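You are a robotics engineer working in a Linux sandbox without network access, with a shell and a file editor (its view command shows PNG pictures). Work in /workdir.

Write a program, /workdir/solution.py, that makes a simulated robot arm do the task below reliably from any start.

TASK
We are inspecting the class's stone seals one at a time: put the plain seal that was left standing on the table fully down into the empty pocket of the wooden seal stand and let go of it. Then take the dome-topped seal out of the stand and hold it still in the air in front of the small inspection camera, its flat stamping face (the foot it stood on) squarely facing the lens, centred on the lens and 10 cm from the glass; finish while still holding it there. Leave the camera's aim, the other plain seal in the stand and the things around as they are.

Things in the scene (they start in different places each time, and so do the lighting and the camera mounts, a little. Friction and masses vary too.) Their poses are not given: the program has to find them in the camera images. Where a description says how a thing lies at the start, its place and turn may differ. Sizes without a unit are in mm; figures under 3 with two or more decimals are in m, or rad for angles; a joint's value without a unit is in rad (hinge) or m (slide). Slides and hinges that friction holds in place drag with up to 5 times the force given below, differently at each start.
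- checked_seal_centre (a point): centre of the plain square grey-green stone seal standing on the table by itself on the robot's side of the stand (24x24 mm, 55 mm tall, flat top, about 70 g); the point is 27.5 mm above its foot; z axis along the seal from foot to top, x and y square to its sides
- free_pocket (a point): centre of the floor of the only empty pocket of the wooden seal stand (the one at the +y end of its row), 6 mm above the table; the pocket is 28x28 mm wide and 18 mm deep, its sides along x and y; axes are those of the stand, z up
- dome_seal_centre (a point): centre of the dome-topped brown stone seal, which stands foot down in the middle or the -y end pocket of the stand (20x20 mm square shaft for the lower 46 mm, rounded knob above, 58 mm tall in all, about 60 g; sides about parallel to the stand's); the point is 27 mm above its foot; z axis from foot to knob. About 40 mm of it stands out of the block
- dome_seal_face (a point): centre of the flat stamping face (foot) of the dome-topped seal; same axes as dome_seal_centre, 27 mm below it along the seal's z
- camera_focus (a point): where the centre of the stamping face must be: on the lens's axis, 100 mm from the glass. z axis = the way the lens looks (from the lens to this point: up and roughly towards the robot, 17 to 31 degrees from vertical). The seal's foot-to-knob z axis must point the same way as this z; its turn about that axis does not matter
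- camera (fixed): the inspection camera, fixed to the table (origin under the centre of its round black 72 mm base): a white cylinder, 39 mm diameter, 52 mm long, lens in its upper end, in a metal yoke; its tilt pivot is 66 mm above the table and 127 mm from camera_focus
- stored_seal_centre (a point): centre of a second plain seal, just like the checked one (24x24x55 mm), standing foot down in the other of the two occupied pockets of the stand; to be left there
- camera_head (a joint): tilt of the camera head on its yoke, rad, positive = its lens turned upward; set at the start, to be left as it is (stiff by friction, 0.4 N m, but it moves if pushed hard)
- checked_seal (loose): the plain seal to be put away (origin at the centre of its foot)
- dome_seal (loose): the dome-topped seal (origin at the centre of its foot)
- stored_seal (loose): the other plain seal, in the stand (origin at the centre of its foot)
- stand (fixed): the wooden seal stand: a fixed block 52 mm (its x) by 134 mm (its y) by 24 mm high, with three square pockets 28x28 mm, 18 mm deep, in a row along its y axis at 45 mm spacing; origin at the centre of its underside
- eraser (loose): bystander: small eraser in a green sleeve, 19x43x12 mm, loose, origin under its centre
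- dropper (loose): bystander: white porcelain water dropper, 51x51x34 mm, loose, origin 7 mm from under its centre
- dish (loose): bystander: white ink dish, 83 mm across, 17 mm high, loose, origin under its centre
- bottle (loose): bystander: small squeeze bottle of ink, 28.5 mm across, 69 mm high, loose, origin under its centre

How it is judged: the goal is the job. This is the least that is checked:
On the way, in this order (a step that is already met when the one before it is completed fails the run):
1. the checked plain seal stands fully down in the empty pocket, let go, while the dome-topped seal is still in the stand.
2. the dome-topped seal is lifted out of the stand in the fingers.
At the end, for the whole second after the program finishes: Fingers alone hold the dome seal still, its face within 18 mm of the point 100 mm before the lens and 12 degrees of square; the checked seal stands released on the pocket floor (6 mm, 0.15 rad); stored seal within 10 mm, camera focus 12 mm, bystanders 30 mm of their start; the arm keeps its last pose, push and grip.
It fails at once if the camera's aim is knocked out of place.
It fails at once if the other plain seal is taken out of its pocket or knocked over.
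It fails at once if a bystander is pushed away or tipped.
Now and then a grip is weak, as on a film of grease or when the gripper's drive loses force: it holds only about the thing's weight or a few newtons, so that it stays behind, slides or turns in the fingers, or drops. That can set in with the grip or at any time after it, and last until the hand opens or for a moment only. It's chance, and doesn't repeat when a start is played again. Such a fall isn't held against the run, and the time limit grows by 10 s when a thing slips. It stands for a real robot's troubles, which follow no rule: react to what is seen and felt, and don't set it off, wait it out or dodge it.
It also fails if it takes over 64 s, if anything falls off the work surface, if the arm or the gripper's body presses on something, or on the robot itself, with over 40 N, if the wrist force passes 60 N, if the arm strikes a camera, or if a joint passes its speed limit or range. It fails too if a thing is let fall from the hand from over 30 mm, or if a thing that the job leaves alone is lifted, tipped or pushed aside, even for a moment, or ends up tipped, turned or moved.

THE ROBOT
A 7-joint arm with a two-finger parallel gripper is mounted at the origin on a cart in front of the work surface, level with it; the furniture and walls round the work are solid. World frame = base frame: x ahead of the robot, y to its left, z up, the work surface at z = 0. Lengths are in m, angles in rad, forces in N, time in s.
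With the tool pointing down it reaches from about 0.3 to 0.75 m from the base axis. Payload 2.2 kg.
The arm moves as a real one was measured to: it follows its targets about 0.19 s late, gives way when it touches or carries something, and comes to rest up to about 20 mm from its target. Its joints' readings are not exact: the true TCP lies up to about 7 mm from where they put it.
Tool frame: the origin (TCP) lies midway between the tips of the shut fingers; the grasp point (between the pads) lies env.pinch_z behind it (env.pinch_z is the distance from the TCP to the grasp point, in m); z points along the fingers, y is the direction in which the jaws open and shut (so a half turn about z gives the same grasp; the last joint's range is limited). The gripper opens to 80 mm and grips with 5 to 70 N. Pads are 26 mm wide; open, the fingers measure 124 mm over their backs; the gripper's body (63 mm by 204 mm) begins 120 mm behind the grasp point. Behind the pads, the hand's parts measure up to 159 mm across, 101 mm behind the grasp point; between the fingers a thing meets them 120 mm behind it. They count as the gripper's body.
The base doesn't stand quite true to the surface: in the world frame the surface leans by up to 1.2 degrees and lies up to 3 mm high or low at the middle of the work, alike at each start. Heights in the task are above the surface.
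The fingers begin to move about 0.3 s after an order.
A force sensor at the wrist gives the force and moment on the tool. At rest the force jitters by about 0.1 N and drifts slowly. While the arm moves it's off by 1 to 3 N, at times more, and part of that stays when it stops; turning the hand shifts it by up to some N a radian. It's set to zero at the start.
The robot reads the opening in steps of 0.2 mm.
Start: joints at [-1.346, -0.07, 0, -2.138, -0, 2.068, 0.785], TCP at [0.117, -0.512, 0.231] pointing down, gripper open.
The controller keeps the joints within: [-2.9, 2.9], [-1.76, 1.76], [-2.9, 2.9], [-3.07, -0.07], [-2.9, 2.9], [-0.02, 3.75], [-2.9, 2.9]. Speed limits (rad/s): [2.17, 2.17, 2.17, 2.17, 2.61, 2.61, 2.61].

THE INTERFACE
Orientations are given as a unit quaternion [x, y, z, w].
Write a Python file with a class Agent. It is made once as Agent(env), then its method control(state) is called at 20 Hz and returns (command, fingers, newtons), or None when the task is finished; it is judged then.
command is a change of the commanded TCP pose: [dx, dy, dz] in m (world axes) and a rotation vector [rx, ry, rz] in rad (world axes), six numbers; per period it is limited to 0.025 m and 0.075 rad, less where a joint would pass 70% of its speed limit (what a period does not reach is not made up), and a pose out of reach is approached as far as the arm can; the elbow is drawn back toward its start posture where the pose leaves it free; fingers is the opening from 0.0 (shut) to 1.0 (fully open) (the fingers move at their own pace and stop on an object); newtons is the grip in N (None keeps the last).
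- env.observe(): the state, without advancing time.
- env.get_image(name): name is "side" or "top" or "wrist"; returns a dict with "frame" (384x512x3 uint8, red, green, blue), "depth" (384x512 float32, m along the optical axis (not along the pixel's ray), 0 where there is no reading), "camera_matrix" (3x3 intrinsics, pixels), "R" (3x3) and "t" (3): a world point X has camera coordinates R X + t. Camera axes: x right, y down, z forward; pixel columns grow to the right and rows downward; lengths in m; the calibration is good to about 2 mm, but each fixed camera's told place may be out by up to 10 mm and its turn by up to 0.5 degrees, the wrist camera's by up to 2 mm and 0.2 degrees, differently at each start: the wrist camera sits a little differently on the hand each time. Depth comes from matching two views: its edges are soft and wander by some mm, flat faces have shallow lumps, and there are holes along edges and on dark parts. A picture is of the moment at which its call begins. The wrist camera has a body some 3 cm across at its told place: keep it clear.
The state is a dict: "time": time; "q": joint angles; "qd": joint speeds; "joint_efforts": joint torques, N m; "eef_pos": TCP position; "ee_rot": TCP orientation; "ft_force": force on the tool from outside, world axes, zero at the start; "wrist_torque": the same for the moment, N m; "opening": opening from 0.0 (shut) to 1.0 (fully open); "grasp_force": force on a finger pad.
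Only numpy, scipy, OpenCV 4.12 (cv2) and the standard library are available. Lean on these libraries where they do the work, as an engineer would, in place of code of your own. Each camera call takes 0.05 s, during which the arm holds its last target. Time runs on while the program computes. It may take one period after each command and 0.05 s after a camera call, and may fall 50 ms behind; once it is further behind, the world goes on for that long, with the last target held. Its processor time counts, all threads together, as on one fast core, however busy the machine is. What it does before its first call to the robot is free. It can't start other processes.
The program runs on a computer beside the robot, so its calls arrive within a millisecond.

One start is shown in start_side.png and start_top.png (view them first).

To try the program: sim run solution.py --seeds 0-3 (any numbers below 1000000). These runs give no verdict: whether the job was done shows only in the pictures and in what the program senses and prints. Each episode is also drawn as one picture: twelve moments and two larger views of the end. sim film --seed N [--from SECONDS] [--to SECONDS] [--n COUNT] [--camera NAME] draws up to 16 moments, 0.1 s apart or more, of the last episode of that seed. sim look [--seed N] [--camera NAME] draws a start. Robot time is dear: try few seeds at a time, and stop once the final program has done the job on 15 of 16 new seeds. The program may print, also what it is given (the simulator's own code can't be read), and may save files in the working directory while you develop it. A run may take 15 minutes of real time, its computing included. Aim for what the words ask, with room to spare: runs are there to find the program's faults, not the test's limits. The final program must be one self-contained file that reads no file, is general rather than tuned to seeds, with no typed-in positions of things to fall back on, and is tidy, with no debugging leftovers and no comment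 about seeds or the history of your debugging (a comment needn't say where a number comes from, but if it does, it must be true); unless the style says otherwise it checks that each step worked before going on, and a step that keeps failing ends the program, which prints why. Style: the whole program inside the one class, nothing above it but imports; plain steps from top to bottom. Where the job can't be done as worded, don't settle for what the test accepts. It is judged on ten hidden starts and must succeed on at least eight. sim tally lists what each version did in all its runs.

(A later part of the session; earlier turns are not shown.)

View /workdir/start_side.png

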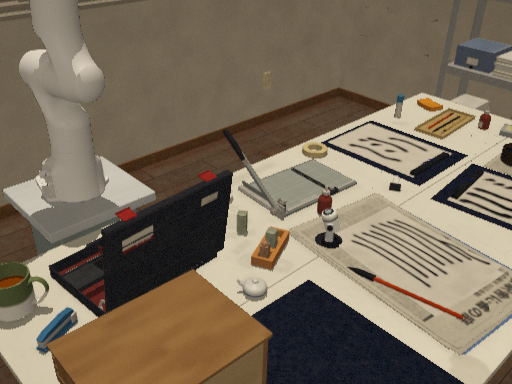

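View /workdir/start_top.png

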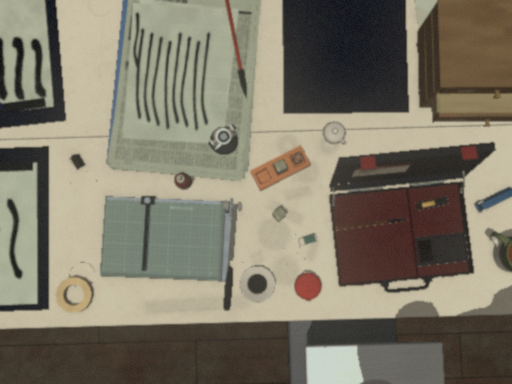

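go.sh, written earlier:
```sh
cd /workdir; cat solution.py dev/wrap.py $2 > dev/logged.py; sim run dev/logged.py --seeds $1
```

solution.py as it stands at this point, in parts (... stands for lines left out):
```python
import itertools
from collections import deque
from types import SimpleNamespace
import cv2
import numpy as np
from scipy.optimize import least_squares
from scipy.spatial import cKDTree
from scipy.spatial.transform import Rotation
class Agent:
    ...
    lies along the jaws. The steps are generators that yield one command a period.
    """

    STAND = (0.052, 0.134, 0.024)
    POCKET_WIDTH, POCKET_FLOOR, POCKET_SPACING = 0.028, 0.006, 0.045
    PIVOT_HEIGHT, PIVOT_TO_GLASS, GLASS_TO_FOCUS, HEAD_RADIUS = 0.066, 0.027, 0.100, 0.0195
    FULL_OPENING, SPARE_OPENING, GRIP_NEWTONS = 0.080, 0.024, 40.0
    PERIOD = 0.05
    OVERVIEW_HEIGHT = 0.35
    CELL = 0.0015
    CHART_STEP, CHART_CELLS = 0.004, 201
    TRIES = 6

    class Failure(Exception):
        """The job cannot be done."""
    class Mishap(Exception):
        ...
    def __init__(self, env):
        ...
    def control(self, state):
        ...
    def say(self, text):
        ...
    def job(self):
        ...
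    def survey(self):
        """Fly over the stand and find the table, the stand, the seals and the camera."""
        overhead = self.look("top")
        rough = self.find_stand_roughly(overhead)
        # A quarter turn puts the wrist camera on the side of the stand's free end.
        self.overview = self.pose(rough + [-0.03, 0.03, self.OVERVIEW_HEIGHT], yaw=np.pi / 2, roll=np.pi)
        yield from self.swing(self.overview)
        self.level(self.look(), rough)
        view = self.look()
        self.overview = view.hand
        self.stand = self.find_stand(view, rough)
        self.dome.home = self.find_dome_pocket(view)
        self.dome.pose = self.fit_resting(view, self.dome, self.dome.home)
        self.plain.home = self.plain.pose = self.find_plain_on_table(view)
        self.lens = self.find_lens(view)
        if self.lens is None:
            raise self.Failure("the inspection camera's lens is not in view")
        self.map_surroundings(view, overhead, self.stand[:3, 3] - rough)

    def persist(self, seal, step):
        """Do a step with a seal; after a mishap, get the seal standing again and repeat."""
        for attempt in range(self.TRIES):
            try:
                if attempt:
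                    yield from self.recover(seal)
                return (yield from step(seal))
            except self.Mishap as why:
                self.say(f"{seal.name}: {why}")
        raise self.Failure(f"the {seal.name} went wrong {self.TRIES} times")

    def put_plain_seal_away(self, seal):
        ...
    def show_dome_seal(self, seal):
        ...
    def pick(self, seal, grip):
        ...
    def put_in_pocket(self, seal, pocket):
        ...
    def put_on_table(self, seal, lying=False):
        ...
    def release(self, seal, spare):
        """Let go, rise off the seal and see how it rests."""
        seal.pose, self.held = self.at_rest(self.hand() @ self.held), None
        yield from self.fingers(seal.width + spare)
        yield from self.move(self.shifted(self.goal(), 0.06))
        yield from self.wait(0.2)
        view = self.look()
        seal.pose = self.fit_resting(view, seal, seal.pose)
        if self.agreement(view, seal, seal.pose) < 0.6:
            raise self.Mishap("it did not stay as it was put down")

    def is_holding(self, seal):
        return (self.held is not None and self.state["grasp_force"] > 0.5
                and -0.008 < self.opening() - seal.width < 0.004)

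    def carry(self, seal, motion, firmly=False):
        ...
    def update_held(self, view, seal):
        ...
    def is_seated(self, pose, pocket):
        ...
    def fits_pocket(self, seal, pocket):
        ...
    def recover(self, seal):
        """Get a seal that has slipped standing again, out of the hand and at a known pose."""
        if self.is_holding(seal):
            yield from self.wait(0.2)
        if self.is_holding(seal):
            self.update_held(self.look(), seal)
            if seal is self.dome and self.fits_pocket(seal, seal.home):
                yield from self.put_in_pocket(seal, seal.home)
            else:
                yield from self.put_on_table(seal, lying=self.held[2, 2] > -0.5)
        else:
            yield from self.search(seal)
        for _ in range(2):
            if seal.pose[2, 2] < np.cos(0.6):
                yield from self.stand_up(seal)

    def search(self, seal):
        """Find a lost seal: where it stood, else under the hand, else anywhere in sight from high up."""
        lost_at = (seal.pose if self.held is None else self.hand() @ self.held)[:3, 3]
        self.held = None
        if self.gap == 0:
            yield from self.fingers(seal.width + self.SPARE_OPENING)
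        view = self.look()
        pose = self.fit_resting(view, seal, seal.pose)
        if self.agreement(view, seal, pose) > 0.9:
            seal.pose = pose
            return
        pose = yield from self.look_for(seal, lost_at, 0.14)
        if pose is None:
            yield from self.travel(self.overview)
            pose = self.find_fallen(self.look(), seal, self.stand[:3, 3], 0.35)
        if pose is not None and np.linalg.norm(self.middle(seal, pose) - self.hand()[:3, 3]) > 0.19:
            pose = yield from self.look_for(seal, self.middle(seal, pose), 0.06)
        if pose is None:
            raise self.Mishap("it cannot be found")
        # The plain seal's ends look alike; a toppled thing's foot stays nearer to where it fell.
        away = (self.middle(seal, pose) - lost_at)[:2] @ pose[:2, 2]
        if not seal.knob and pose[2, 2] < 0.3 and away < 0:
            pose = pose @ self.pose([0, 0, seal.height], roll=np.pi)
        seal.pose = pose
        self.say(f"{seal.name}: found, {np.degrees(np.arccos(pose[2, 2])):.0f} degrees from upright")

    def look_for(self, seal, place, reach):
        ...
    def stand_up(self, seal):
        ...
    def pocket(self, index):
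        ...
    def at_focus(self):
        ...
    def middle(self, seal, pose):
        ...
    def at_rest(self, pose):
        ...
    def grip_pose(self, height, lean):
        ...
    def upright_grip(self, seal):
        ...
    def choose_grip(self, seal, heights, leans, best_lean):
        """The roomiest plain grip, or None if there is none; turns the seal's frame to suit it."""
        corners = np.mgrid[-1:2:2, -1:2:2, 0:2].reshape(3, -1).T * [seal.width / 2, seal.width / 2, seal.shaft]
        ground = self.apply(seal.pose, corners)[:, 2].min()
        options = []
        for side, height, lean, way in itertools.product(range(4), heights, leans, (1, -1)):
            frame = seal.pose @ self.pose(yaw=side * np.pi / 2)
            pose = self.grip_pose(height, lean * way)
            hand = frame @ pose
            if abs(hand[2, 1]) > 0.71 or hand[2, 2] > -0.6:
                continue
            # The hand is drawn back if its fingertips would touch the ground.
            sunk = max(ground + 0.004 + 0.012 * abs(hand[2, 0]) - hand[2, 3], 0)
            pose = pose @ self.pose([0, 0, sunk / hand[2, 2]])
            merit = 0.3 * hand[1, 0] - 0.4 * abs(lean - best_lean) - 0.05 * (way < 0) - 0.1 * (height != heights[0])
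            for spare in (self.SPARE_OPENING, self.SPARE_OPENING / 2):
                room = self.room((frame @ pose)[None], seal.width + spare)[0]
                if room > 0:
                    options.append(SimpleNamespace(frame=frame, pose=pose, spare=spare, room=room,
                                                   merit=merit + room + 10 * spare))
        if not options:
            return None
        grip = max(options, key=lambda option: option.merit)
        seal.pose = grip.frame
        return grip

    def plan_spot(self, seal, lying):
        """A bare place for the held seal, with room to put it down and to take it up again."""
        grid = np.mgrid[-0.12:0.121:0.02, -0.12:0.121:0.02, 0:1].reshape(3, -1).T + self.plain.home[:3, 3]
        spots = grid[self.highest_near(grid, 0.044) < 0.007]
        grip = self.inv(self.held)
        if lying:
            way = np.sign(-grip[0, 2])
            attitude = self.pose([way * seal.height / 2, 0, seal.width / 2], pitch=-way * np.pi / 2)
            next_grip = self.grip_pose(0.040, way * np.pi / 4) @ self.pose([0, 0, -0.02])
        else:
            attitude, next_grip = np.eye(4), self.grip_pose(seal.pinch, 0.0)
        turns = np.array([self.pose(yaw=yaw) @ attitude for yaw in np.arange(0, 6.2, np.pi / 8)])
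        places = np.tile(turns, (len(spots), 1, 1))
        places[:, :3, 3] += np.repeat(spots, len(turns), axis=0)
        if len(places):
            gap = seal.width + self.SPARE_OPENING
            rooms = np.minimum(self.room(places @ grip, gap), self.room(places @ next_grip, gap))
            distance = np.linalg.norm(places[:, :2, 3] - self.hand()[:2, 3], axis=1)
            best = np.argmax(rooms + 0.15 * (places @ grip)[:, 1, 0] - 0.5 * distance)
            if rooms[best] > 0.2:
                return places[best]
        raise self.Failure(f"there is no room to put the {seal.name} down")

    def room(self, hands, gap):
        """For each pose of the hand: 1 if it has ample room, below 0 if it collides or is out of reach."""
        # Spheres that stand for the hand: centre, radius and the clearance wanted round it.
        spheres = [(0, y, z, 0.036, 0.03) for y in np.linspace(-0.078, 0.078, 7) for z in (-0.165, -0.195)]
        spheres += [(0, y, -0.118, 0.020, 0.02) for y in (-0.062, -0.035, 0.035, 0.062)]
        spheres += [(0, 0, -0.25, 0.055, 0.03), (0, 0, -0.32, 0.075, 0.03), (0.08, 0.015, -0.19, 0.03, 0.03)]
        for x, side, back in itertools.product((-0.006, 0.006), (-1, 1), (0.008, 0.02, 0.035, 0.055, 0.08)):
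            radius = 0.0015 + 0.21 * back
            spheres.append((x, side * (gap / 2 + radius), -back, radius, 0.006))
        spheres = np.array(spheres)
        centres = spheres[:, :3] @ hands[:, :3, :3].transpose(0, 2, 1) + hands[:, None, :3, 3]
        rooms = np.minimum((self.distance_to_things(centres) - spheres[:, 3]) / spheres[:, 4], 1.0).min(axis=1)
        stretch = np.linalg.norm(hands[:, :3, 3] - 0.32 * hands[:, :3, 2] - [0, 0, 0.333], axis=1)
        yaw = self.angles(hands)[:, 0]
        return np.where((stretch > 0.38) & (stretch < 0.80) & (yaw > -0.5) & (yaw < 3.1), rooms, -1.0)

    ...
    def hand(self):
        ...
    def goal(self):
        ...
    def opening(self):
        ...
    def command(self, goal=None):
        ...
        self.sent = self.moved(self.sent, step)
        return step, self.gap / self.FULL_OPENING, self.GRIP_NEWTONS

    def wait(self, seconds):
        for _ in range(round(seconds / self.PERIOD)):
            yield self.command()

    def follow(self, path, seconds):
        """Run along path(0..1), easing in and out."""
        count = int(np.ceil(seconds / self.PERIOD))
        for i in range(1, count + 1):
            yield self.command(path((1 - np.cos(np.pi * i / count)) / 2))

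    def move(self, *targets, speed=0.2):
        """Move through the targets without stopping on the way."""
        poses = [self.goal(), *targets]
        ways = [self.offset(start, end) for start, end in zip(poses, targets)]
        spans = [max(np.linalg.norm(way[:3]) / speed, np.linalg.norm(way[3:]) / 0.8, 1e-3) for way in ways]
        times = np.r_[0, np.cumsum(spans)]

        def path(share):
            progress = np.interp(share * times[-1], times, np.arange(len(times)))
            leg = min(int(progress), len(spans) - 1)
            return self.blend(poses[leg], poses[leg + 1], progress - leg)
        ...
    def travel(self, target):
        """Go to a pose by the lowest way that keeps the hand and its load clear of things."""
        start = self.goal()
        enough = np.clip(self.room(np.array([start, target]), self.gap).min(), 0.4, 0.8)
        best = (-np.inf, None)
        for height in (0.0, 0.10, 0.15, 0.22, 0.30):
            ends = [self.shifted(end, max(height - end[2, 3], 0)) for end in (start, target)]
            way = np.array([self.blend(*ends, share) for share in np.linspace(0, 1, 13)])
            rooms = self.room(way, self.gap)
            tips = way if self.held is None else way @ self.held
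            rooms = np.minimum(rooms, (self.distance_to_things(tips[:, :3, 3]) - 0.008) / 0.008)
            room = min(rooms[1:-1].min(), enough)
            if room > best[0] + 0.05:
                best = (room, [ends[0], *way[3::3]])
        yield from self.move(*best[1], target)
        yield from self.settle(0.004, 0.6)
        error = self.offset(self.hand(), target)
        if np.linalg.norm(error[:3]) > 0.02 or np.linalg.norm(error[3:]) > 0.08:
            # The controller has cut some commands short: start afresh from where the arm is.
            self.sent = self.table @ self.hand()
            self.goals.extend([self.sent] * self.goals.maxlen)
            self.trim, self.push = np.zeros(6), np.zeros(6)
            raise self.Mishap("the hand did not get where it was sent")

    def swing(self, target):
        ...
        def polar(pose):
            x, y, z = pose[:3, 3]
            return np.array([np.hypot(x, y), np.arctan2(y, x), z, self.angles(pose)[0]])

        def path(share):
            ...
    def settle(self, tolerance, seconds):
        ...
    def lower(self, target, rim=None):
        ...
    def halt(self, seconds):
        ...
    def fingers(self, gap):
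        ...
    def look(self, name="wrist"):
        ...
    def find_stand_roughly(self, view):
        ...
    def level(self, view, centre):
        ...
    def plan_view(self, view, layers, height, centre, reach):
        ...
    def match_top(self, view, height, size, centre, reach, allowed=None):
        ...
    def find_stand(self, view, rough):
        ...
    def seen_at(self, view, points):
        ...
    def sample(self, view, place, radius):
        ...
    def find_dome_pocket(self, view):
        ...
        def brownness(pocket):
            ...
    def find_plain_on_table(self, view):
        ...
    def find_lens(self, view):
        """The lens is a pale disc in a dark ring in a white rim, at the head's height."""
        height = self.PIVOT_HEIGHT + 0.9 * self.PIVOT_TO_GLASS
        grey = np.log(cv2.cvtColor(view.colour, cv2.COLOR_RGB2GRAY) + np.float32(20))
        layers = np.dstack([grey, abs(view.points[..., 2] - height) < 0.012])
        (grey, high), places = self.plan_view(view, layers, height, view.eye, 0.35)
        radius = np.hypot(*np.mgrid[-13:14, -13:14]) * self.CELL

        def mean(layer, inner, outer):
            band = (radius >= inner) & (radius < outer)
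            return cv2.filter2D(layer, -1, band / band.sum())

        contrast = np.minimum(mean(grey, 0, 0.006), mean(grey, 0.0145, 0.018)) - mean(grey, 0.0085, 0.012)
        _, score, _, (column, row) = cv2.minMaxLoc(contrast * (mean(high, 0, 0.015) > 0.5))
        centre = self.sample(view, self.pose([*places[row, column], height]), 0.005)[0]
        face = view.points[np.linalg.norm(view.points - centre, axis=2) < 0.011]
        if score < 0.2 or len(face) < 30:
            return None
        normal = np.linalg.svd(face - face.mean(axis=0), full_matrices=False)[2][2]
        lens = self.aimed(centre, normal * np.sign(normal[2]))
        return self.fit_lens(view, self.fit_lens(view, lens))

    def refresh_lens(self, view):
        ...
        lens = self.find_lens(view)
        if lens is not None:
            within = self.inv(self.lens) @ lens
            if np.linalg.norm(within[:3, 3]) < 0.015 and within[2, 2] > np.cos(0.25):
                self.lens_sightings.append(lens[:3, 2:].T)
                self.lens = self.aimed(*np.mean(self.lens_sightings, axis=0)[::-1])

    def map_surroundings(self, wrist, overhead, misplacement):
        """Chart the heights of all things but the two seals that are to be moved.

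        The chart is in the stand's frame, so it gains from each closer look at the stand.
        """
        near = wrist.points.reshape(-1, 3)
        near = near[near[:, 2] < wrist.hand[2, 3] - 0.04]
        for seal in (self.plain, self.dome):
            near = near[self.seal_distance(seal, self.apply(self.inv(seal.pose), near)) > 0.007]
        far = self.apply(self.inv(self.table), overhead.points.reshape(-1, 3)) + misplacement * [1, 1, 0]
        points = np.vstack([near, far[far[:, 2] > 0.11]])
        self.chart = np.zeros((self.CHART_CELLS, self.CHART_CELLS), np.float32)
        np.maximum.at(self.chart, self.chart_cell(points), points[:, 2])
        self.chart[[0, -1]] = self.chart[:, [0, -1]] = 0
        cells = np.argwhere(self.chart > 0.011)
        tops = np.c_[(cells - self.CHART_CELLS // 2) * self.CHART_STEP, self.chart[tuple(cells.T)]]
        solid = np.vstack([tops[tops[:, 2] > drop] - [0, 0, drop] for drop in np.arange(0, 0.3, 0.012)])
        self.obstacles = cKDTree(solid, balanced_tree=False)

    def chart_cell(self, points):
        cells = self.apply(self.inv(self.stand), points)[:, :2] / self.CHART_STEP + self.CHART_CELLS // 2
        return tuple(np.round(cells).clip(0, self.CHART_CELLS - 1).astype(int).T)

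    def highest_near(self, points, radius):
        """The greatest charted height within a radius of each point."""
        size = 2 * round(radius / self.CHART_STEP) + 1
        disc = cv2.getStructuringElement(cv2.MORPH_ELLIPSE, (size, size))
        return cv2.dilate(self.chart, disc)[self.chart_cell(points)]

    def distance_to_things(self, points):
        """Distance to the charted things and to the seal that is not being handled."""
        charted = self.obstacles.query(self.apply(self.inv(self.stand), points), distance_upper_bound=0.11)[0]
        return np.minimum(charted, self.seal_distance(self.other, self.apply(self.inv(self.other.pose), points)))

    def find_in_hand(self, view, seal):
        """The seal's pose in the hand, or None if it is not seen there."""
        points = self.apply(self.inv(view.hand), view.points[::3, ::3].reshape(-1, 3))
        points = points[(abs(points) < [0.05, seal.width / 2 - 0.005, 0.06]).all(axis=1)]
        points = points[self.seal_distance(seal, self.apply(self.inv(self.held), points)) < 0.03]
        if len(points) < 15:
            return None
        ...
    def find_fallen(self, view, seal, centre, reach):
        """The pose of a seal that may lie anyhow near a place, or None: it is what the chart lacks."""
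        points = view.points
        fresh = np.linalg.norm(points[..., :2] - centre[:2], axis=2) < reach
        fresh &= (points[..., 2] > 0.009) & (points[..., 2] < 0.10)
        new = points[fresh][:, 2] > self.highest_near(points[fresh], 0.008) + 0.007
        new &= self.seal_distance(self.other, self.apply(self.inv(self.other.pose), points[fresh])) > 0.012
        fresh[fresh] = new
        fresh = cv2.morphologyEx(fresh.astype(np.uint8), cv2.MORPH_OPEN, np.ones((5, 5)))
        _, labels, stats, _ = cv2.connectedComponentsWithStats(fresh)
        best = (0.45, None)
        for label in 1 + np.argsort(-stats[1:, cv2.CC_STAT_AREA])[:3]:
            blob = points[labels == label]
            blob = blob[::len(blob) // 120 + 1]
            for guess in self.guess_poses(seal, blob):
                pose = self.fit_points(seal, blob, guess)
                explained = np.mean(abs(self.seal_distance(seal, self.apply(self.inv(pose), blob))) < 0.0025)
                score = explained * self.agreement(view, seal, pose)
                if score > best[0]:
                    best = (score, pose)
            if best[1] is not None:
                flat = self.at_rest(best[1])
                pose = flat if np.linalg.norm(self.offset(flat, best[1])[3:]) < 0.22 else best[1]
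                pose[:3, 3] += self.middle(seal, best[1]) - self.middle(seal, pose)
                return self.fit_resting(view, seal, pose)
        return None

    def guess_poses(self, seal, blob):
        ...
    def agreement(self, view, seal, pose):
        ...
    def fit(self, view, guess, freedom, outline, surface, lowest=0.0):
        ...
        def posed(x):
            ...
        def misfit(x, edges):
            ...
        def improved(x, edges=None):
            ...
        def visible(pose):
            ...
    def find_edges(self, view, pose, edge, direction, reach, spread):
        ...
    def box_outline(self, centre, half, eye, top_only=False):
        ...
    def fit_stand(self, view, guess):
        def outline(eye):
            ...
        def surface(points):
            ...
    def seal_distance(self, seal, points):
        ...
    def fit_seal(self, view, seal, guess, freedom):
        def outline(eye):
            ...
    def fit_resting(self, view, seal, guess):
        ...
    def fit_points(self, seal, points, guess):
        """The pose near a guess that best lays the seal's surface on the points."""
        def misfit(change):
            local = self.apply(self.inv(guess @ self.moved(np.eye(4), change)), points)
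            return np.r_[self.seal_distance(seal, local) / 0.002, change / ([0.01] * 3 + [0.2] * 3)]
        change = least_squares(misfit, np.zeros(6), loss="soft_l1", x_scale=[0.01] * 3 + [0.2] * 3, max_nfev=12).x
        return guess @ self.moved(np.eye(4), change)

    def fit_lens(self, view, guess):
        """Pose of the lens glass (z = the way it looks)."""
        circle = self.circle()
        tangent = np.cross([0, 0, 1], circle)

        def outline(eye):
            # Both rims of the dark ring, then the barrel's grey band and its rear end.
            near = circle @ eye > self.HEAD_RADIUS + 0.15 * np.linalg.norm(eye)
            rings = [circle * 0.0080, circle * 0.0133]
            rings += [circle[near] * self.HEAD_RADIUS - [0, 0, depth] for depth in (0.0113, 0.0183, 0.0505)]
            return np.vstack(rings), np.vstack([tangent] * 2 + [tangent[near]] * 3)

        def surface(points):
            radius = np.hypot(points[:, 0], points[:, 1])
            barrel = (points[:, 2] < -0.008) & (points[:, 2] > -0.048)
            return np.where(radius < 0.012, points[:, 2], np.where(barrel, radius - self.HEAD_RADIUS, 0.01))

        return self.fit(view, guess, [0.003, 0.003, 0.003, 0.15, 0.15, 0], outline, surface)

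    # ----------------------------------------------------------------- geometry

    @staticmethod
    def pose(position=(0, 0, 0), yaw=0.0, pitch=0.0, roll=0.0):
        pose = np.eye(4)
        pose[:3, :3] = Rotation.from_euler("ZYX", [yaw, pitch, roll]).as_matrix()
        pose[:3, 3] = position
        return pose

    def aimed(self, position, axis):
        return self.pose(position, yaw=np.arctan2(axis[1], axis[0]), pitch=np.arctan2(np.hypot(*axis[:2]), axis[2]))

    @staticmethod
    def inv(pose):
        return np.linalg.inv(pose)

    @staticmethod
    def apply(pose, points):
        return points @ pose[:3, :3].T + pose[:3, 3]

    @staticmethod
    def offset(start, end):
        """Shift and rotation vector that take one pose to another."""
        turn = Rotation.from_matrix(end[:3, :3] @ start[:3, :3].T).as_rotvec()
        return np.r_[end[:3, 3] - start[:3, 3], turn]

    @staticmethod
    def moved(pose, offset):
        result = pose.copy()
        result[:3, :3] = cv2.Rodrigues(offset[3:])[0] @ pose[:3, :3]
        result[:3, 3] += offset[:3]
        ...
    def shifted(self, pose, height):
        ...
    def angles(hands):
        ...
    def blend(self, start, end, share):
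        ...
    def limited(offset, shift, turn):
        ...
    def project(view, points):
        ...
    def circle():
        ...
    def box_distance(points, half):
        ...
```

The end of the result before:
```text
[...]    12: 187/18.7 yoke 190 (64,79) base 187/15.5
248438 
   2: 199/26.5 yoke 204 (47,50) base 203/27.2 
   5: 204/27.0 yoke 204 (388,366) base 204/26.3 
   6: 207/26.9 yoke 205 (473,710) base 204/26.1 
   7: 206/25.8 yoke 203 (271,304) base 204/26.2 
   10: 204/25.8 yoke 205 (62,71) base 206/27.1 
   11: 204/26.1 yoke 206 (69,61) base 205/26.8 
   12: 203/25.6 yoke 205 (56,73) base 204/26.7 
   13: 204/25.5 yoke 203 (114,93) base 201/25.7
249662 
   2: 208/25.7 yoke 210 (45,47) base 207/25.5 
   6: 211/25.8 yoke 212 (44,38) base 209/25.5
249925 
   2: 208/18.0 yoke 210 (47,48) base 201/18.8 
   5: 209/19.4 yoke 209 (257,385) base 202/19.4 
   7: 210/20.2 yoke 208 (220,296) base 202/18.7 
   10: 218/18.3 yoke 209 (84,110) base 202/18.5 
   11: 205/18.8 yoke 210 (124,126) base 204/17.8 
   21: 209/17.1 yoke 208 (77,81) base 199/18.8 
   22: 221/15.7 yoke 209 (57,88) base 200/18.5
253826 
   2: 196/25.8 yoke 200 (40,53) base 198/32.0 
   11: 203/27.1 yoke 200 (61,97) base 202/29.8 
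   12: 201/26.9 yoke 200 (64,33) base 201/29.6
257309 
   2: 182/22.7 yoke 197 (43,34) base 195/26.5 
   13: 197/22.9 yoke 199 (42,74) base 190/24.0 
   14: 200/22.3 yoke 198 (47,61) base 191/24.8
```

```bash
cd /workdir; python3 - <<'E'
s=open('solution.py').read()
def sub(a,b,new):
    global s
    i=s.index(a);j=s.index(b,i);s=s[:i]+new+s[j:]
def rep(a,b):
    global s
    assert a in s,a
    s=s.replace(a,b)
sub("        # A quarter turn puts","    def persist",'''        # Two lookouts, as the fingers hide part of each view. A quarter turn of the hand
        # puts the wrist camera on the side of the stand's free end.
        self.lookouts = [self.pose(rough + [*aside, self.LOOKOUT_HEIGHT], yaw=np.pi / 2, roll=np.pi)
                         for aside in ((-0.06, -0.04), (0.0, 0.07))]
        yield from self.swing(self.lookouts[0])
        self.level(self.look(), rough)
        first = self.look()
        self.stand = self.find_stand(first, rough)
        self.dome.home = self.find_dome_pocket(first)
        self.dome.pose = self.fit_seal(first, self.dome, self.dome.home, [0.003, 0.003, 0, 0, 0, 0.05])
        self.plain.pose = self.find_plain_on_table(first)
        yield from self.move(self.lookouts[1], speed=0.25)
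        yield from self.wait(0.3)
        second = self.look()
        self.lens = self.find_lens(second)
        if self.lens is None:
            raise self.Failure("the inspection camera's lens is not in view")
        self.map_surroundings([first, second], overhead, self.stand[:3, 3] - rough)

''')
rep("OVERVIEW_HEIGHT = 0.35","LOOKOUT_HEIGHT = 0.35")
rep('''        return (self.held is not None and self.state["grasp_force"] > 0.5
                and -0.008 < self.opening() - seal.width < 0.004)''','''        return self.held is not None and -0.008 < self.opening() - seal.width < 0.004''')
rep("            yield from self.wait(0.2)\n        if self.is_holding","            yield from self.wait(0.3)\n        if self.is_holding")
rep('''        if pose is None:
            yield from self.travel(self.overview)
            pose = self.find_fallen(self.look(), seal, self.stand[:3, 3], 0.35)
''','''        for lookout in self.lookouts[::-1]:
            if pose is None:
                yield from self.travel(lookout)
                pose = self.find_fallen(self.look(), seal, self.stand[:3, 3], 0.35)
''')
rep("- 0.1 * (height != heights[0])","- 0.4 * (height != heights[0])")
rep("-back, radius, 0.006))","-back, radius, 0.005))")
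sub("    def plan_spot","    def room(",'''    def plan_spot(self, seal, lying):
        """A flat, bare place for the held seal, with room to put it down and to take it up again."""
        grid = np.mgrid[-0.2:0.201:0.02, -0.16:0.161:0.02, 0:1].reshape(3, -1).T + self.stand[:3, 3]
        radius = 0.036 if lying else 0.028
        highest, lowest = self.highest_near(grid, radius), self.lowest_near(grid, radius)
        grid[:, 2] = np.maximum(highest - 0.003, 0)
        spots = grid[(highest < 0.011) & (highest - lowest < 0.006)]
        grip = self.inv(self.held)
        if lying:
            way = np.sign(-grip[0, 2])
            attitude = self.pose([way * seal.height / 2, 0, seal.width / 2], pitch=-way * np.pi / 2)
            leaning = self.grip_pose(0.040, way * np.pi / 4) @ self.pose([0, 0, -0.015])
            next_grips = [leaning, leaning @ self.pose(yaw=np.pi)]
        else:
            attitude, next_grips = np.eye(4), [self.grip_pose(seal.pinch, 0.0)]
        turns = np.array([self.pose(yaw=yaw) @ attitude for yaw in np.arange(0, 6.2, np.pi / 6)])
        places = np.tile(turns, (len(spots), 1, 1))
        places[:, :3, 3] += np.repeat(spots, len(turns), axis=0)
        gap = seal.width + self.SPARE_OPENING
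        rooms = self.room(places @ grip, gap)
        places, rooms = places[rooms > 0.3], rooms[rooms > 0.3]
        rooms = np.minimum(rooms, np.max([self.room(places @ each, gap) for each in next_grips], axis=0))
        if not (rooms > 0.3).any():
            raise self.Failure(f"there is no room to put the {seal.name} down")
        hands, now = places @ grip, self.hand()
        way = np.linalg.norm(hands[:, :2, 3] - now[:2, 3], axis=1) + 0.1 * abs(self.yaw(hands) - self.yaw(now))
        return places[np.argmax(rooms + 0.15 * hands[:, 1, 0] - way - 20 * places[:, 2, 3])]

''')
rep('''        centres = spheres[:, :3] @ hands[:, :3, :3].transpose(0, 2, 1) + hands[:, None, :3, 3]
        rooms = np.minimum((self.distance_to_things(centres) - spheres[:, 3]) / spheres[:, 4], 1.0).min(axis=1)
        stretch = np.linalg.norm(hands[:, :3, 3] - 0.32 * hands[:, :3, 2] - [0, 0, 0.333], axis=1)
        yaw = self.angles(hands)[:, 0]
        return np.where((stretch > 0.38) & (stretch < 0.80) & (yaw > -0.5) & (yaw < 3.1), rooms, -1.0)
''','''        # Reach is judged by the distance from shoulder to wrist and by the last joint's turn.
        stretch = np.linalg.norm(hands[:, :3, 3] - 0.32 * hands[:, :3, 2] - [0, 0, 0.333], axis=1)
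        within = (stretch > 0.38) & (stretch < 0.80) & (self.yaw(hands) > -0.5) & (self.yaw(hands) < 3.2)
        centres = spheres[:, :3] @ hands[within, :3, :3].transpose(0, 2, 1) + hands[within, None, :3, 3]
        rooms = np.full(len(hands), -1.0)
        rooms[within] = ((self.distance_to_things(centres) - spheres[:, 3]) / spheres[:, 4]).min(axis=1)
        return np.minimum(rooms, 1.0)
''')
sub("    @staticmethod\n    def angles","    @staticmethod\n    def limited",'''    @staticmethod
    def yaw(hands):
        """The heading of hand poses, unwrapped to suit the range of the last joint."""
        return (np.arctan2(hands[..., 1, 0], hands[..., 0, 0]) + 2.0) % (2 * np.pi) - 2.0

    def blend(self, start, end, share):
        """A pose of the hand between two others: heading and tilt change evenly."""
        yaws = self.yaw(start), self.yaw(end)
        tilts = self.pose(yaw=-yaws[0]) @ start, self.pose(yaw=-yaws[1]) @ end
        pose = self.pose(yaw=np.interp(share, [0, 1], yaws)) @ self.moved(tilts[0], share * self.offset(*tilts))
        pose[:3, 3] = (1 - share) * start[:3, 3] + share * end[:3, 3]
        return pose

''')
rep("self.angles(pose)[0]","self.yaw(pose)")
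sub("    def follow(","    def move(",'''    def follow(self, path, seconds):
        """Run along path(0..1), easing in and out; back off if the hand bumps into something."""
        count, rest = int(np.ceil(seconds / self.PERIOD)), self.state["ft_force"]
        for i in range(1, count + 1):
            yield self.command(path((1 - np.cos(np.pi * i / count)) / 2))
            if np.linalg.norm(self.state["ft_force"] - rest) > self.BUMP_NEWTONS:
                back = self.shifted(self.hand(), 0.015)
                for _ in range(8):
                    yield self.command(back)
                raise self.Mishap("the hand has bumped into something")

''')
rep("    PERIOD = 0.05","    BUMP_NEWTONS = 16.0\n    PERIOD = 0.05")
sub("        yield from self.settle(0.004, 0.6)","    def swing",'''        for _ in range(3):
            yield from self.settle(0.004, 0.6)
            error = self.offset(self.table @ self.hand(), self.goals[-1])
            if np.linalg.norm(error[:3]) < 0.009 and np.linalg.norm(error[3:]) < 0.05:
                return
            # The controller drops what it cannot do within a period, so that is sent again.
            self.sent = self.moved(self.sent, -self.limited(error, 0.015, 0.1))
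            yield from self.wait(0.35)
        raise self.Mishap("the hand did not get where it was sent")

''')
rep('''        lens = self.aimed(centre, normal * np.sign(normal[2]))
        return self.fit_lens(view, self.fit_lens(view, lens))
''','''        lens = self.fit_lens(view, self.aimed(centre, normal * np.sign(normal[2])), 0.15)
        # The head tilts about the line through the two ends of its yoke, which gives its heading.
        pivot = lens[:3, 3] - self.PIVOT_TO_GLASS * lens[:3, 2]
        around = view.points[np.linalg.norm(view.points - pivot, axis=2) < 0.045] - pivot
        around = around[abs(around[:, 2] - 0.005) < 0.008]
        aside = around @ self.aimed(pivot, lens[:3, 2])[:3, 1]
        left, right = around[abs(aside - 0.0285) < 0.0045], around[abs(aside + 0.0285) < 0.0045]
        if min(len(left), len(right)) < 15:
            return lens
        axle = left.mean(axis=0) - right.mean(axis=0)
        lens = self.pose(lens[:3, 3], yaw=np.arctan2(-axle[0], axle[1]), pitch=np.arccos(lens[2, 2]))
        return self.fit_lens(view, lens, 0.0)
''')
rep("def fit_lens(self, view, guess):","def fit_lens(self, view, guess, sideways):")
rep("[0.003, 0.003, 0.003, 0.15, 0.15, 0]","[0.003, 0.003, 0.003, sideways, 0.15, 0]")
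sub("    def map_surroundings","        cells = np.argwhere",'''    def map_surroundings(self, views, overhead, misplacement):
        """Chart the heights of all things but the two seals that are to be moved.

        The chart is in the stand's frame, so it gains from each closer look at the stand.
        Cells that nothing was seen in hold -1.
        """
        near = np.vstack([view.points[view.points[..., 2] < view.hand[2, 3] - 0.04] for view in views])
        for seal in (self.plain, self.dome):
            near[self.seal_distance(seal, self.apply(self.inv(seal.pose), near)) < 0.009, 2] = 0
        far = self.apply(self.inv(self.table), overhead.points.reshape(-1, 3)) + misplacement * [1, 1, 0]
        points = np.vstack([near, far[far[:, 2] > 0.11]])
        self.chart = np.full((self.CHART_CELLS, self.CHART_CELLS), -1, np.float32)
        np.maximum.at(self.chart, self.chart_cell(points), points[:, 2].astype(np.float32))
        self.chart[[0, -1]] = self.chart[:, [0, -1]] = -1
''')
sub("    def highest_near","    def distance_to_things",'''    def highest_near(self, points, radius):
        """The greatest charted height within a radius of each point."""
        return cv2.dilate(self.chart, self.disc(radius))[self.chart_cell(points)]

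    def lowest_near(self, points, radius):
        """The least charted height within a radius of each point, small blind spots aside."""
        patched = cv2.morphologyEx(self.chart, cv2.MORPH_CLOSE, self.disc(0.008))
        return cv2.erode(patched, self.disc(radius))[self.chart_cell(points)]

    def disc(self, radius):
        return cv2.getStructuringElement(cv2.MORPH_ELLIPSE, (2 * round(radius / self.CHART_STEP) + 1,) * 2)

''')
rep("spots = grid[(highest < 0.011) & (highest - lowest < 0.006)]","spots = grid[(highest < 0.011) & (lowest > np.maximum(highest - 0.006, -0.01))]")
rep("> self.highest_near(points[fresh], 0.008) + 0.007","> self.highest_near(points[fresh], 0.008) + 0.007")
open('solution.py','w').write(s)
E
bash dev/go.sh 8-13
```

```text
seed 8: ran (25.5 s, 0.45 s of it while the program computed)
  peaks (forces smoothed over 0.04 s; joint_speed as a share of its limit): {'wrist_N': 4.4, 'joint_speed': 0.38}
  printed:
      4.1 s  stand [453.5 223.9  -0.5] [-1.8  0.   0. ]
      4.1 s  resting plain seal [358.9 248.5  -0.1] [83.5  0.   0. ] agr 0.98
      5.3 s  lens az -145.5 tilt 27.3 focus [625.35 298.4  180.03]
      5.3 s  grip [359.1 250.8  24.1] [ 83.5  -6.9 180. ] room 1.00 spare 0.024
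      7.5 s  resting plain seal [358.5 251.7   0.7] [84.  0.  0.] agr 1.00
      9.1 s    close err [-0.7 -1.1 -1. ]
     11.0 s  held plain seal [ -3.   -0.7 -22.7] [0.  6.8 0. ] open 21.7 F 40.0 agr 0.97
     12.4 s  held plain seal [ -4.9  -0.7 -27. ] [ 0.   8.5 -0. ] open 21.3 F 40.0 agr 0.96
     12.4 s  stand [453.8 228.2   1. ] [-1.5  0.   0. ]
     14.8 s    lower [-1.1 -1.8 29.6] [-0.4 -0.8 21.3] [ 0.3 -0.6 17.7] [-0.2 -0.1  8.9] end [0.5 0.8 0.3] F [-0.3  0.4  1.8]
     14.8 s  held plain seal [ -3.8  -0.8 -27.3] [ 0.   7.4 -0. ] open 21.3 F 40.0 agr 0.96
     16.4 s  resting plain seal [455.4 273.1   6.8] [86.5  0.   0. ] agr 1.00
     16.4 s  the plain seal stands in its pocket
     16.4 s  grip [455.6 225.3  28.6] [ 88.2   0.  180. ] room 1.00 spare 0.024
     17.3 s  resting dome seal [454.2 227.7   4.7] [86.2  0.   0. ] agr 1.00
     18.6 s    close err [ 0.4 -1.  -0.7]
     20.5 s  held dome seal [ -0.1  -0.8 -21.3] [0.  0.8 0. ] open 17.4 F 30.5 agr 0.97
     23.2 s  held dome seal [  0.   -0.8 -21.3] [-0.   0.6  0. ] open 17.4 F 30.5 agr 0.97
     23.2 s  lens az -144.0 tilt 27.0 focus [624.8  300.79 179.12]
     24.1 s  held dome seal [  0.5  -0.8 -21.4] [-0. -0.  0.] open 17.4 F 30.5 agr 0.97
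     24.1 s  lens az -144.2 tilt 27.2 focus [624.52 300.73 178.9 ]
     24.1 s  the dome seal faces the lens, 2.0 mm and 0.5 degrees off
    /workdir/data/r_240891.pkl
seed 9: ran (26.38 s, 0.48 s of it while the program computed)
  peaks (forces smoothed over 0.04 s; joint_speed as a share of its limit): {'wrist_N': 4.03, 'joint_speed': 0.49}
  printed:
      4.1 s  stand [549.  195.4  -0.9] [-2.1  0.   0. ]
      4.1 s  resting plain seal [370.6 249.2  -0.9] [74.6  0.   0. ] agr 0.94
      5.4 s  lens az -163.6 tilt 19.8 focus [638.83 305.13 185.61]
      5.4 s  grip [371.8 253.5  23.8] [ 74.6 -13.8 180. ] room 1.00 spare 0.024
      7.7 s  resting plain seal [370.7 252.8  -0.7] [75.2  0.   0. ] agr 1.00
      9.2 s    close err [-0.2 -0.9  0.2]
     11.1 s  held plain seal [ -8.9  -1.4 -23.4] [-0.  12.6 -0. ] open 21.7 F 40.0 agr 1.00
     12.5 s  held plain seal [ -8.8  -1.6 -23.5] [-0.  12.6 -0. ] open 21.7 F 40.0 agr 1.00
     12.5 s  stand [549.6 198.6  -0.6] [-1.7  0.   0. ]
     15.5 s    lower [-3.4 -1.  29.9] [-0.9 -0.1 21.9] [ 0.1  0.2 17.9] [0.7 0.4 9.5] end [2.1 0.7 0.4] F [-0.3  0.5  0.6]
     15.5 s  held plain seal [-10.1  -1.2 -23. ] [-0. 14. -0.] open 21.7 F 40.0 agr 1.00
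     17.1 s  resting plain seal [553.7 243.7   5.7] [87.5  0.   0. ] agr 0.99
     17.1 s  the plain seal stands in its pocket
     17.1 s  grip [548.8 196.1  28.2] [ 89.   0. 180.] room 1.00 spare 0.024
     18.0 s  resting dome seal [550.  199.6   4.2] [89.  0.  0.] agr 1.00
     19.5 s    close err [-1.2  0.9  0.6]
     21.4 s  held dome seal [ -0.8  -2.3 -23.1] [-0.   0.6 -0. ] open 17.6 F 40.0 agr 0.99
     24.0 s  held dome seal [ -1.2  -2.3 -22.9] [-0.   1.2  0. ] open 17.6 F 40.0 agr 0.97
     24.0 s  lens az -163.5 tilt 19.7 focus [638.01 307.47 186.47]
     24.9 s  held dome seal [ -1.1  -2.3 -22.9] [-0.   0.7 -0. ] open 17.6 F 40.0 agr 0.99
     24.9 s  lens az -162.1 tilt 18.8 focus [639.76 307.21 186.74]
     24.9 s  the dome seal faces the lens, 1.0 mm and 0.5 degrees off
    /workdir/data/r_255867.pkl
seed 10: ran (29.02 s, 0.57 s of it while the program computed)
  peaks (forces smoothed over 0.04 s; joint_speed as a share of its limit): {'wrist_N': 4.04, 'joint_speed': 0.4}
  printed:
      4.1 s  stand [519.6 210.1  -0.7] [-20.1   0.    0. ]
      4.1 s  resting plain seal [393.1 231.3  -1. ] [56.6  0.   0. ] agr 0.97
      5.5 s  lens az -164.9 tilt 20.9 focus [636.09 296.35 186.07]
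      5.5 s  grip [393.1 231.3  23.1] [146.6   0.  180. ] room 1.00 spare 0.024
      7.7 s  resting plain seal [396.9 237.   -0.1] [154.6   0.    0. ] agr 1.00
      9.3 s    close err [-1.1  0.1 -0.2]
     11.2 s  held plain seal [ -0.5  -0.  -23.7] [0.  0.6 0. ] open 21.7 F 40.0 agr 0.98
     13.8 s  held plain seal [ -0.5  -0.  -23.8] [ 0.   0.6 -0. ] open 21.7 F 40.0 agr 0.99
     13.8 s  stand [520.5 214.    0.4] [-19.8   0.    0. ]
     16.7 s    lower [-1.8 -0.2 29.8] [ 0.1  0.1 21.5] [ 0.8  0.4 17.5] [1.5 1.2 9.5] end [1.7 1.4 0.7] F [-0.9 -0.   3.6]
     16.7 s  held plain seal [  0.   -0.  -23.9] [ 0.  0. -0.] open 21.7 F 40.0 agr 0.99
     18.3 s  resting plain seal [537.4 257.    6.8] [69.2  0.   0. ] agr 1.00
     18.3 s  the plain seal stands in its pocket
     18.3 s  grip [504.1 165.2  28.5] [ 74.9   6.9 180. ] room 1.00 spare 0.024
     19.7 s  resting dome seal [504.6 171.8   4.6] [72.6  0.   0. ] agr 1.00
     21.2 s    close err [-1.2 -0.5 -1. ]
     23.1 s  held dome seal [  5.3   0.  -21.5] [-0.  -6.2  0. ] open 17.6 F 40.0 agr 1.00
     26.0 s  held dome seal [  5.2  -0.  -21.7] [-0.  -6.2 -0. ] open 17.6 F 40.0 agr 1.00
     26.0 s  lens az -163.9 tilt 18.7 focus [639.11 299.3  187.06]
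     27.6 s  held dome seal [  5.3   0.1 -21.4] [ 0.  -6.2 -0. ] open 17.6 F 40.0 agr 0.99
     27.6 s  lens az -164.4 tilt 18.9 focus [638.81 299.54 187.35]
     27.6 s  the dome seal faces the lens, 1.1 mm and 0.5 degrees off
    /workdir/data/r_235237.pkl
seed 11: ran (27.06 s, 0.56 s of it while the program computed)
  peaks (forces smoothed over 0.04 s; joint_speed as a share of its limit): {'wrist_N': 3.25, 'joint_speed': 0.4}
  printed:
      4.1 s  stand [497.5 217.9  -1.2] [-33.5   0.    0. ]
      4.1 s  resting plain seal [381.4 191.9  -0.4] [29.3  0.   0. ] agr 1.00
      5.5 s  lens az -143.2 tilt 27.2 focus [619.5  312.09 180.19]
      5.5 s  grip [381.4 191.9  23.7] [119.3   0.  180. ] room 1.00 spare 0.024
      7.8 s  resting plain seal [383.5 196.6   0.4] [119.2   0.    0. ] agr 1.00
      9.2 s    close err [-1.4 -0.3 -1. ]
     11.2 s  held plain seal [  0.4  -2.  -22.5] [-0.   0.8  0. ] open 21.7 F 40.0 agr 0.99
     13.7 s  held plain seal [  0.4  -2.1 -22.6] [-0.   0.7  0. ] open 21.7 F 40.0 agr 0.99
     13.7 s  stand [495.3 220.6   1.2] [-33.2   0.    0. ]
     16.1 s    lower [ 0.3  0.1 29.6] [ 0.4  0.  21.3] [ 0.3  0.  17.5] [-0.1  0.1  9.8] end [0.3 0.5 0.7] F [-0.  -0.2  2.3]
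     16.1 s  held plain seal [  1.3  -2.  -22.6] [-0.  -0.1 -0. ] open 21.7 F 40.0 agr 1.00
     17.7 s  resting plain seal [520.3 257.8   7.2] [56.9  0.   0. ] agr 1.00
     17.7 s  the plain seal stands in its pocket
     17.7 s  grip [497.4 219.3  27.9] [ 57.1   0.  180. ] room 1.00 spare 0.024
     18.7 s  resting dome seal [495.6 222.    5. ] [55.9  0.   0. ] agr 1.00
     20.1 s    close err [-0.1 -0.8 -1. ]
     22.1 s  held dome seal [  0.7  -1.8 -21.2] [-0.   0.5 -0. ] open 17.6 F 40.0 agr 1.00
     24.6 s  held dome seal [  1.4  -2.  -20.4] [-0.  -1.4 -0. ] open 17.6 F 40.0 agr 0.99
     24.6 s  lens az -143.7 tilt 27.9 focus [614.82 314.89 177.98]
     25.6 s  held dome seal [  1.6  -2.  -20.3] [-0.  -1.6 -0. ] open 17.6 F 40.0 agr 0.99
     25.6 s  lens az -142.6 tilt 28.0 focus [615.25 314.11 178.14]
     25.6 s  the dome seal faces the lens, 3.6 mm and 0.7 degrees off
    /workdir/data/r_237828.pkl
seed 12: ran (27.79 s, 0.54 s of it while the program computed)
  peaks (forces smoothed over 0.04 s; joint_speed as a share of its limit): {'wrist_N': 4.59, 'joint_speed': 0.36}
  printed:
      4.1 s  stand [500.9 184.   -0.5] [3.7 0.  0. ]
      4.1 s  resting plain seal [414.9 231.7  -0.1] [72.9  0.   0. ] agr 0.99
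      5.5 s  lens az -151.9 tilt 17.6 focus [655.77 296.64 188.44]
      5.5 s  grip [414.9 231.7  24. ] [  72.9    0.  -180. ] room 1.00 spare 0.024
      7.6 s  resting plain seal [416.1 234.3   1.2] [74.1  0.   0. ] agr 1.00
      9.0 s    close err [-1.1  0.2 -1. ]
     10.9 s  held plain seal [  1.1  -1.1 -22.5] [0.  0.2 0. ] open 21.7 F 40.0 agr 0.97
     12.3 s  held plain seal [  1.4  -1.1 -22.4] [-0. -0.  0.] open 21.7 F 40.0 agr 0.98
     12.3 s  stand [502.8 187.7   1.2] [3.9 0.  0. ]
     15.2 s    lower [-3.8 -0.8 29.7] [-2.5 -0.  21.9] [ 0.5  0.3 17.1] [1.2 0.6 9.8] end [2.4 1.  1.1] F [-0.8 -0.3  3.5]
     15.2 s  held plain seal [  3.5  -1.1 -22.8] [ 0.  -2.2  0. ] open 21.7 F 40.0 agr 0.99
     16.8 s  resting plain seal [502.2 232.8   7.6] [92.9  0.   0. ] agr 1.00
     16.8 s  the plain seal stands in its pocket
     16.8 s  grip [503.8 137.2  28.8] [ 95.8   6.9 180. ] room 1.00 spare 0.024
     18.2 s  resting dome seal [505.9 143.1   5.4] [92.1  0.   0. ] agr 1.00
     19.7 s    close err [-1.   0.1  0.7]
     21.6 s  held dome seal [  4.8  -1.1 -23. ] [ 0.  -6.1  0. ] open 17.6 F 40.0 agr 0.98
     24.6 s  held dome seal [  4.9  -1.1 -22.9] [ 0.  -6.2 -0. ] open 17.6 F 40.0 agr 1.00
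     24.6 s  lens az -151.6 tilt 18.4 focus [654.05 298.35 189.49]
     26.4 s  held dome seal [  4.9  -1.2 -22.8] [ 0.  -6.2 -0. ] open 17.6 F 40.0 agr 0.99
     26.4 s  lens az -151.7 tilt 17.4 focus [655.59 299.31 189.71]
     26.4 s  the dome seal faces the lens, 0.9 mm and 0.5 degrees off
    /workdir/data/r_227575.pkl
seed 13: ran (30.45 s, 0.5 s of it while the program computed)
  peaks (forces smoothed over 0.04 s; joint_speed as a share of its limit): {'wrist_N': 4.68, 'joint_speed': 0.43}
  printed:
      4.1 s  stand [527.8 232.8   0.1] [-9.  0.  0.]
      4.1 s  resting plain seal [402.6 203.8  -0.4] [5.8 0.  0. ] agr 0.99
      5.4 s  lens az -163.7 tilt 20.8 focus [591.37 340.05 185.45]
      5.4 s  grip [402.6 203.8  23.7] [ 95.8   0.  180. ] room 1.00 spare 0.024
      7.7 s  resting plain seal [403.9 207.6   1.1] [92.1  0.   0. ] agr 1.00
      9.2 s    close err [-0.7 -0.7 -0.7]
     11.1 s  held plain seal [  1.3  -2.3 -23.2] [ 0. -1.  0.] open 21.7 F 40.0 agr 1.00
     12.7 s  held plain seal [  3.5  -2.3 -23.6] [ 0.  -1.7  0. ] open 21.7 F 40.0 agr 0.98
     12.7 s  stand [528.  235.2   1.8] [-8.8  0.   0. ]
     14.9 s    lower [-3.4 -1.7 29. ] [-1.9 -0.3 21.9] [ 0.3  0.3 17.5] end [ 0.7  0.5 17.6] F [-0.3 -0.5  2. ]
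     14.9 s  held plain seal [  1.2  -2.4 -23. ] [ 0.  -0.4  0. ] open 21.7 F 40.0 agr 1.00
     14.9 s  plain seal: it stopped short of the pocket's floor
     16.2 s  held plain seal [  1.5  -2.3 -23.3] [ 0.  -1.3  0. ] open 21.7 F 40.0 agr 1.00
     16.2 s  stand [528.  235.2   1.7] [-8.8  0.   0. ]
     19.0 s    lower [-1.3 -1.1 29.7] [-0.3 -0.4 21.7] [ 0.2 -0.  17.5] [0.6 0.3 9.6] end [1.5 0.9 0.6] F [-0.7 -0.4  5.4]
     19.0 s  held plain seal [  2.6  -2.3 -23.4] [ 0.  -0.9  0. ] open 21.7 F 40.0 agr 1.00
     20.6 s  resting plain seal [536.5 278.9   7.7] [80.7  0.   0. ] agr 1.00
     20.6 s  the plain seal stands in its pocket
     20.6 s  grip [520.5 187.8  29.2] [ 80.4   0.  180. ] room 1.00 spare 0.024
     21.8 s  resting dome seal [521.  190.6   5. ] [78.8  0.   0. ] agr 1.00
     23.5 s    close err [-0.7 -1.1 -1.1]
     25.4 s  held dome seal [  1.4  -1.9 -21.3] [0.  0.2 0. ] open 17.6 F 40.0 agr 0.98
     28.1 s  held dome seal [  1.7  -1.9 -21.3] [ 0.  -0.2  0. ] open 17.6 F 40.0 agr 0.99
     28.1 s  lens az -164.7 tilt 19.4 focus [591.78 343.23 187.27]
     29.0 s  held dome seal [  1.6  -1.9 -21.3] [ 0.  -0.1  0. ] open 17.6 F 40.0 agr 0.98
     29.0 s  lens az -164.5 tilt 19.5 focus [591.69 343.1  187.15]
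     29.0 s  the dome seal faces the lens, 1.7 mm and 0.4 degrees off
    /workdir/data/r_263087.pkl
seed 8 drawn, picture: /workdir/pics/film_33_8.png
seed 9 drawn, picture: /workdir/pics/film_33_9.png
seed 10 drawn, picture: /workdir/pics/film_33_10.png
seed 11 drawn, picture: /workdir/pics/film_33_11.png
seed 12 drawn, picture: /workdir/pics/film_33_12.png
seed 13 drawn, picture: /workdir/pics/film_33_13.png
6 run
```

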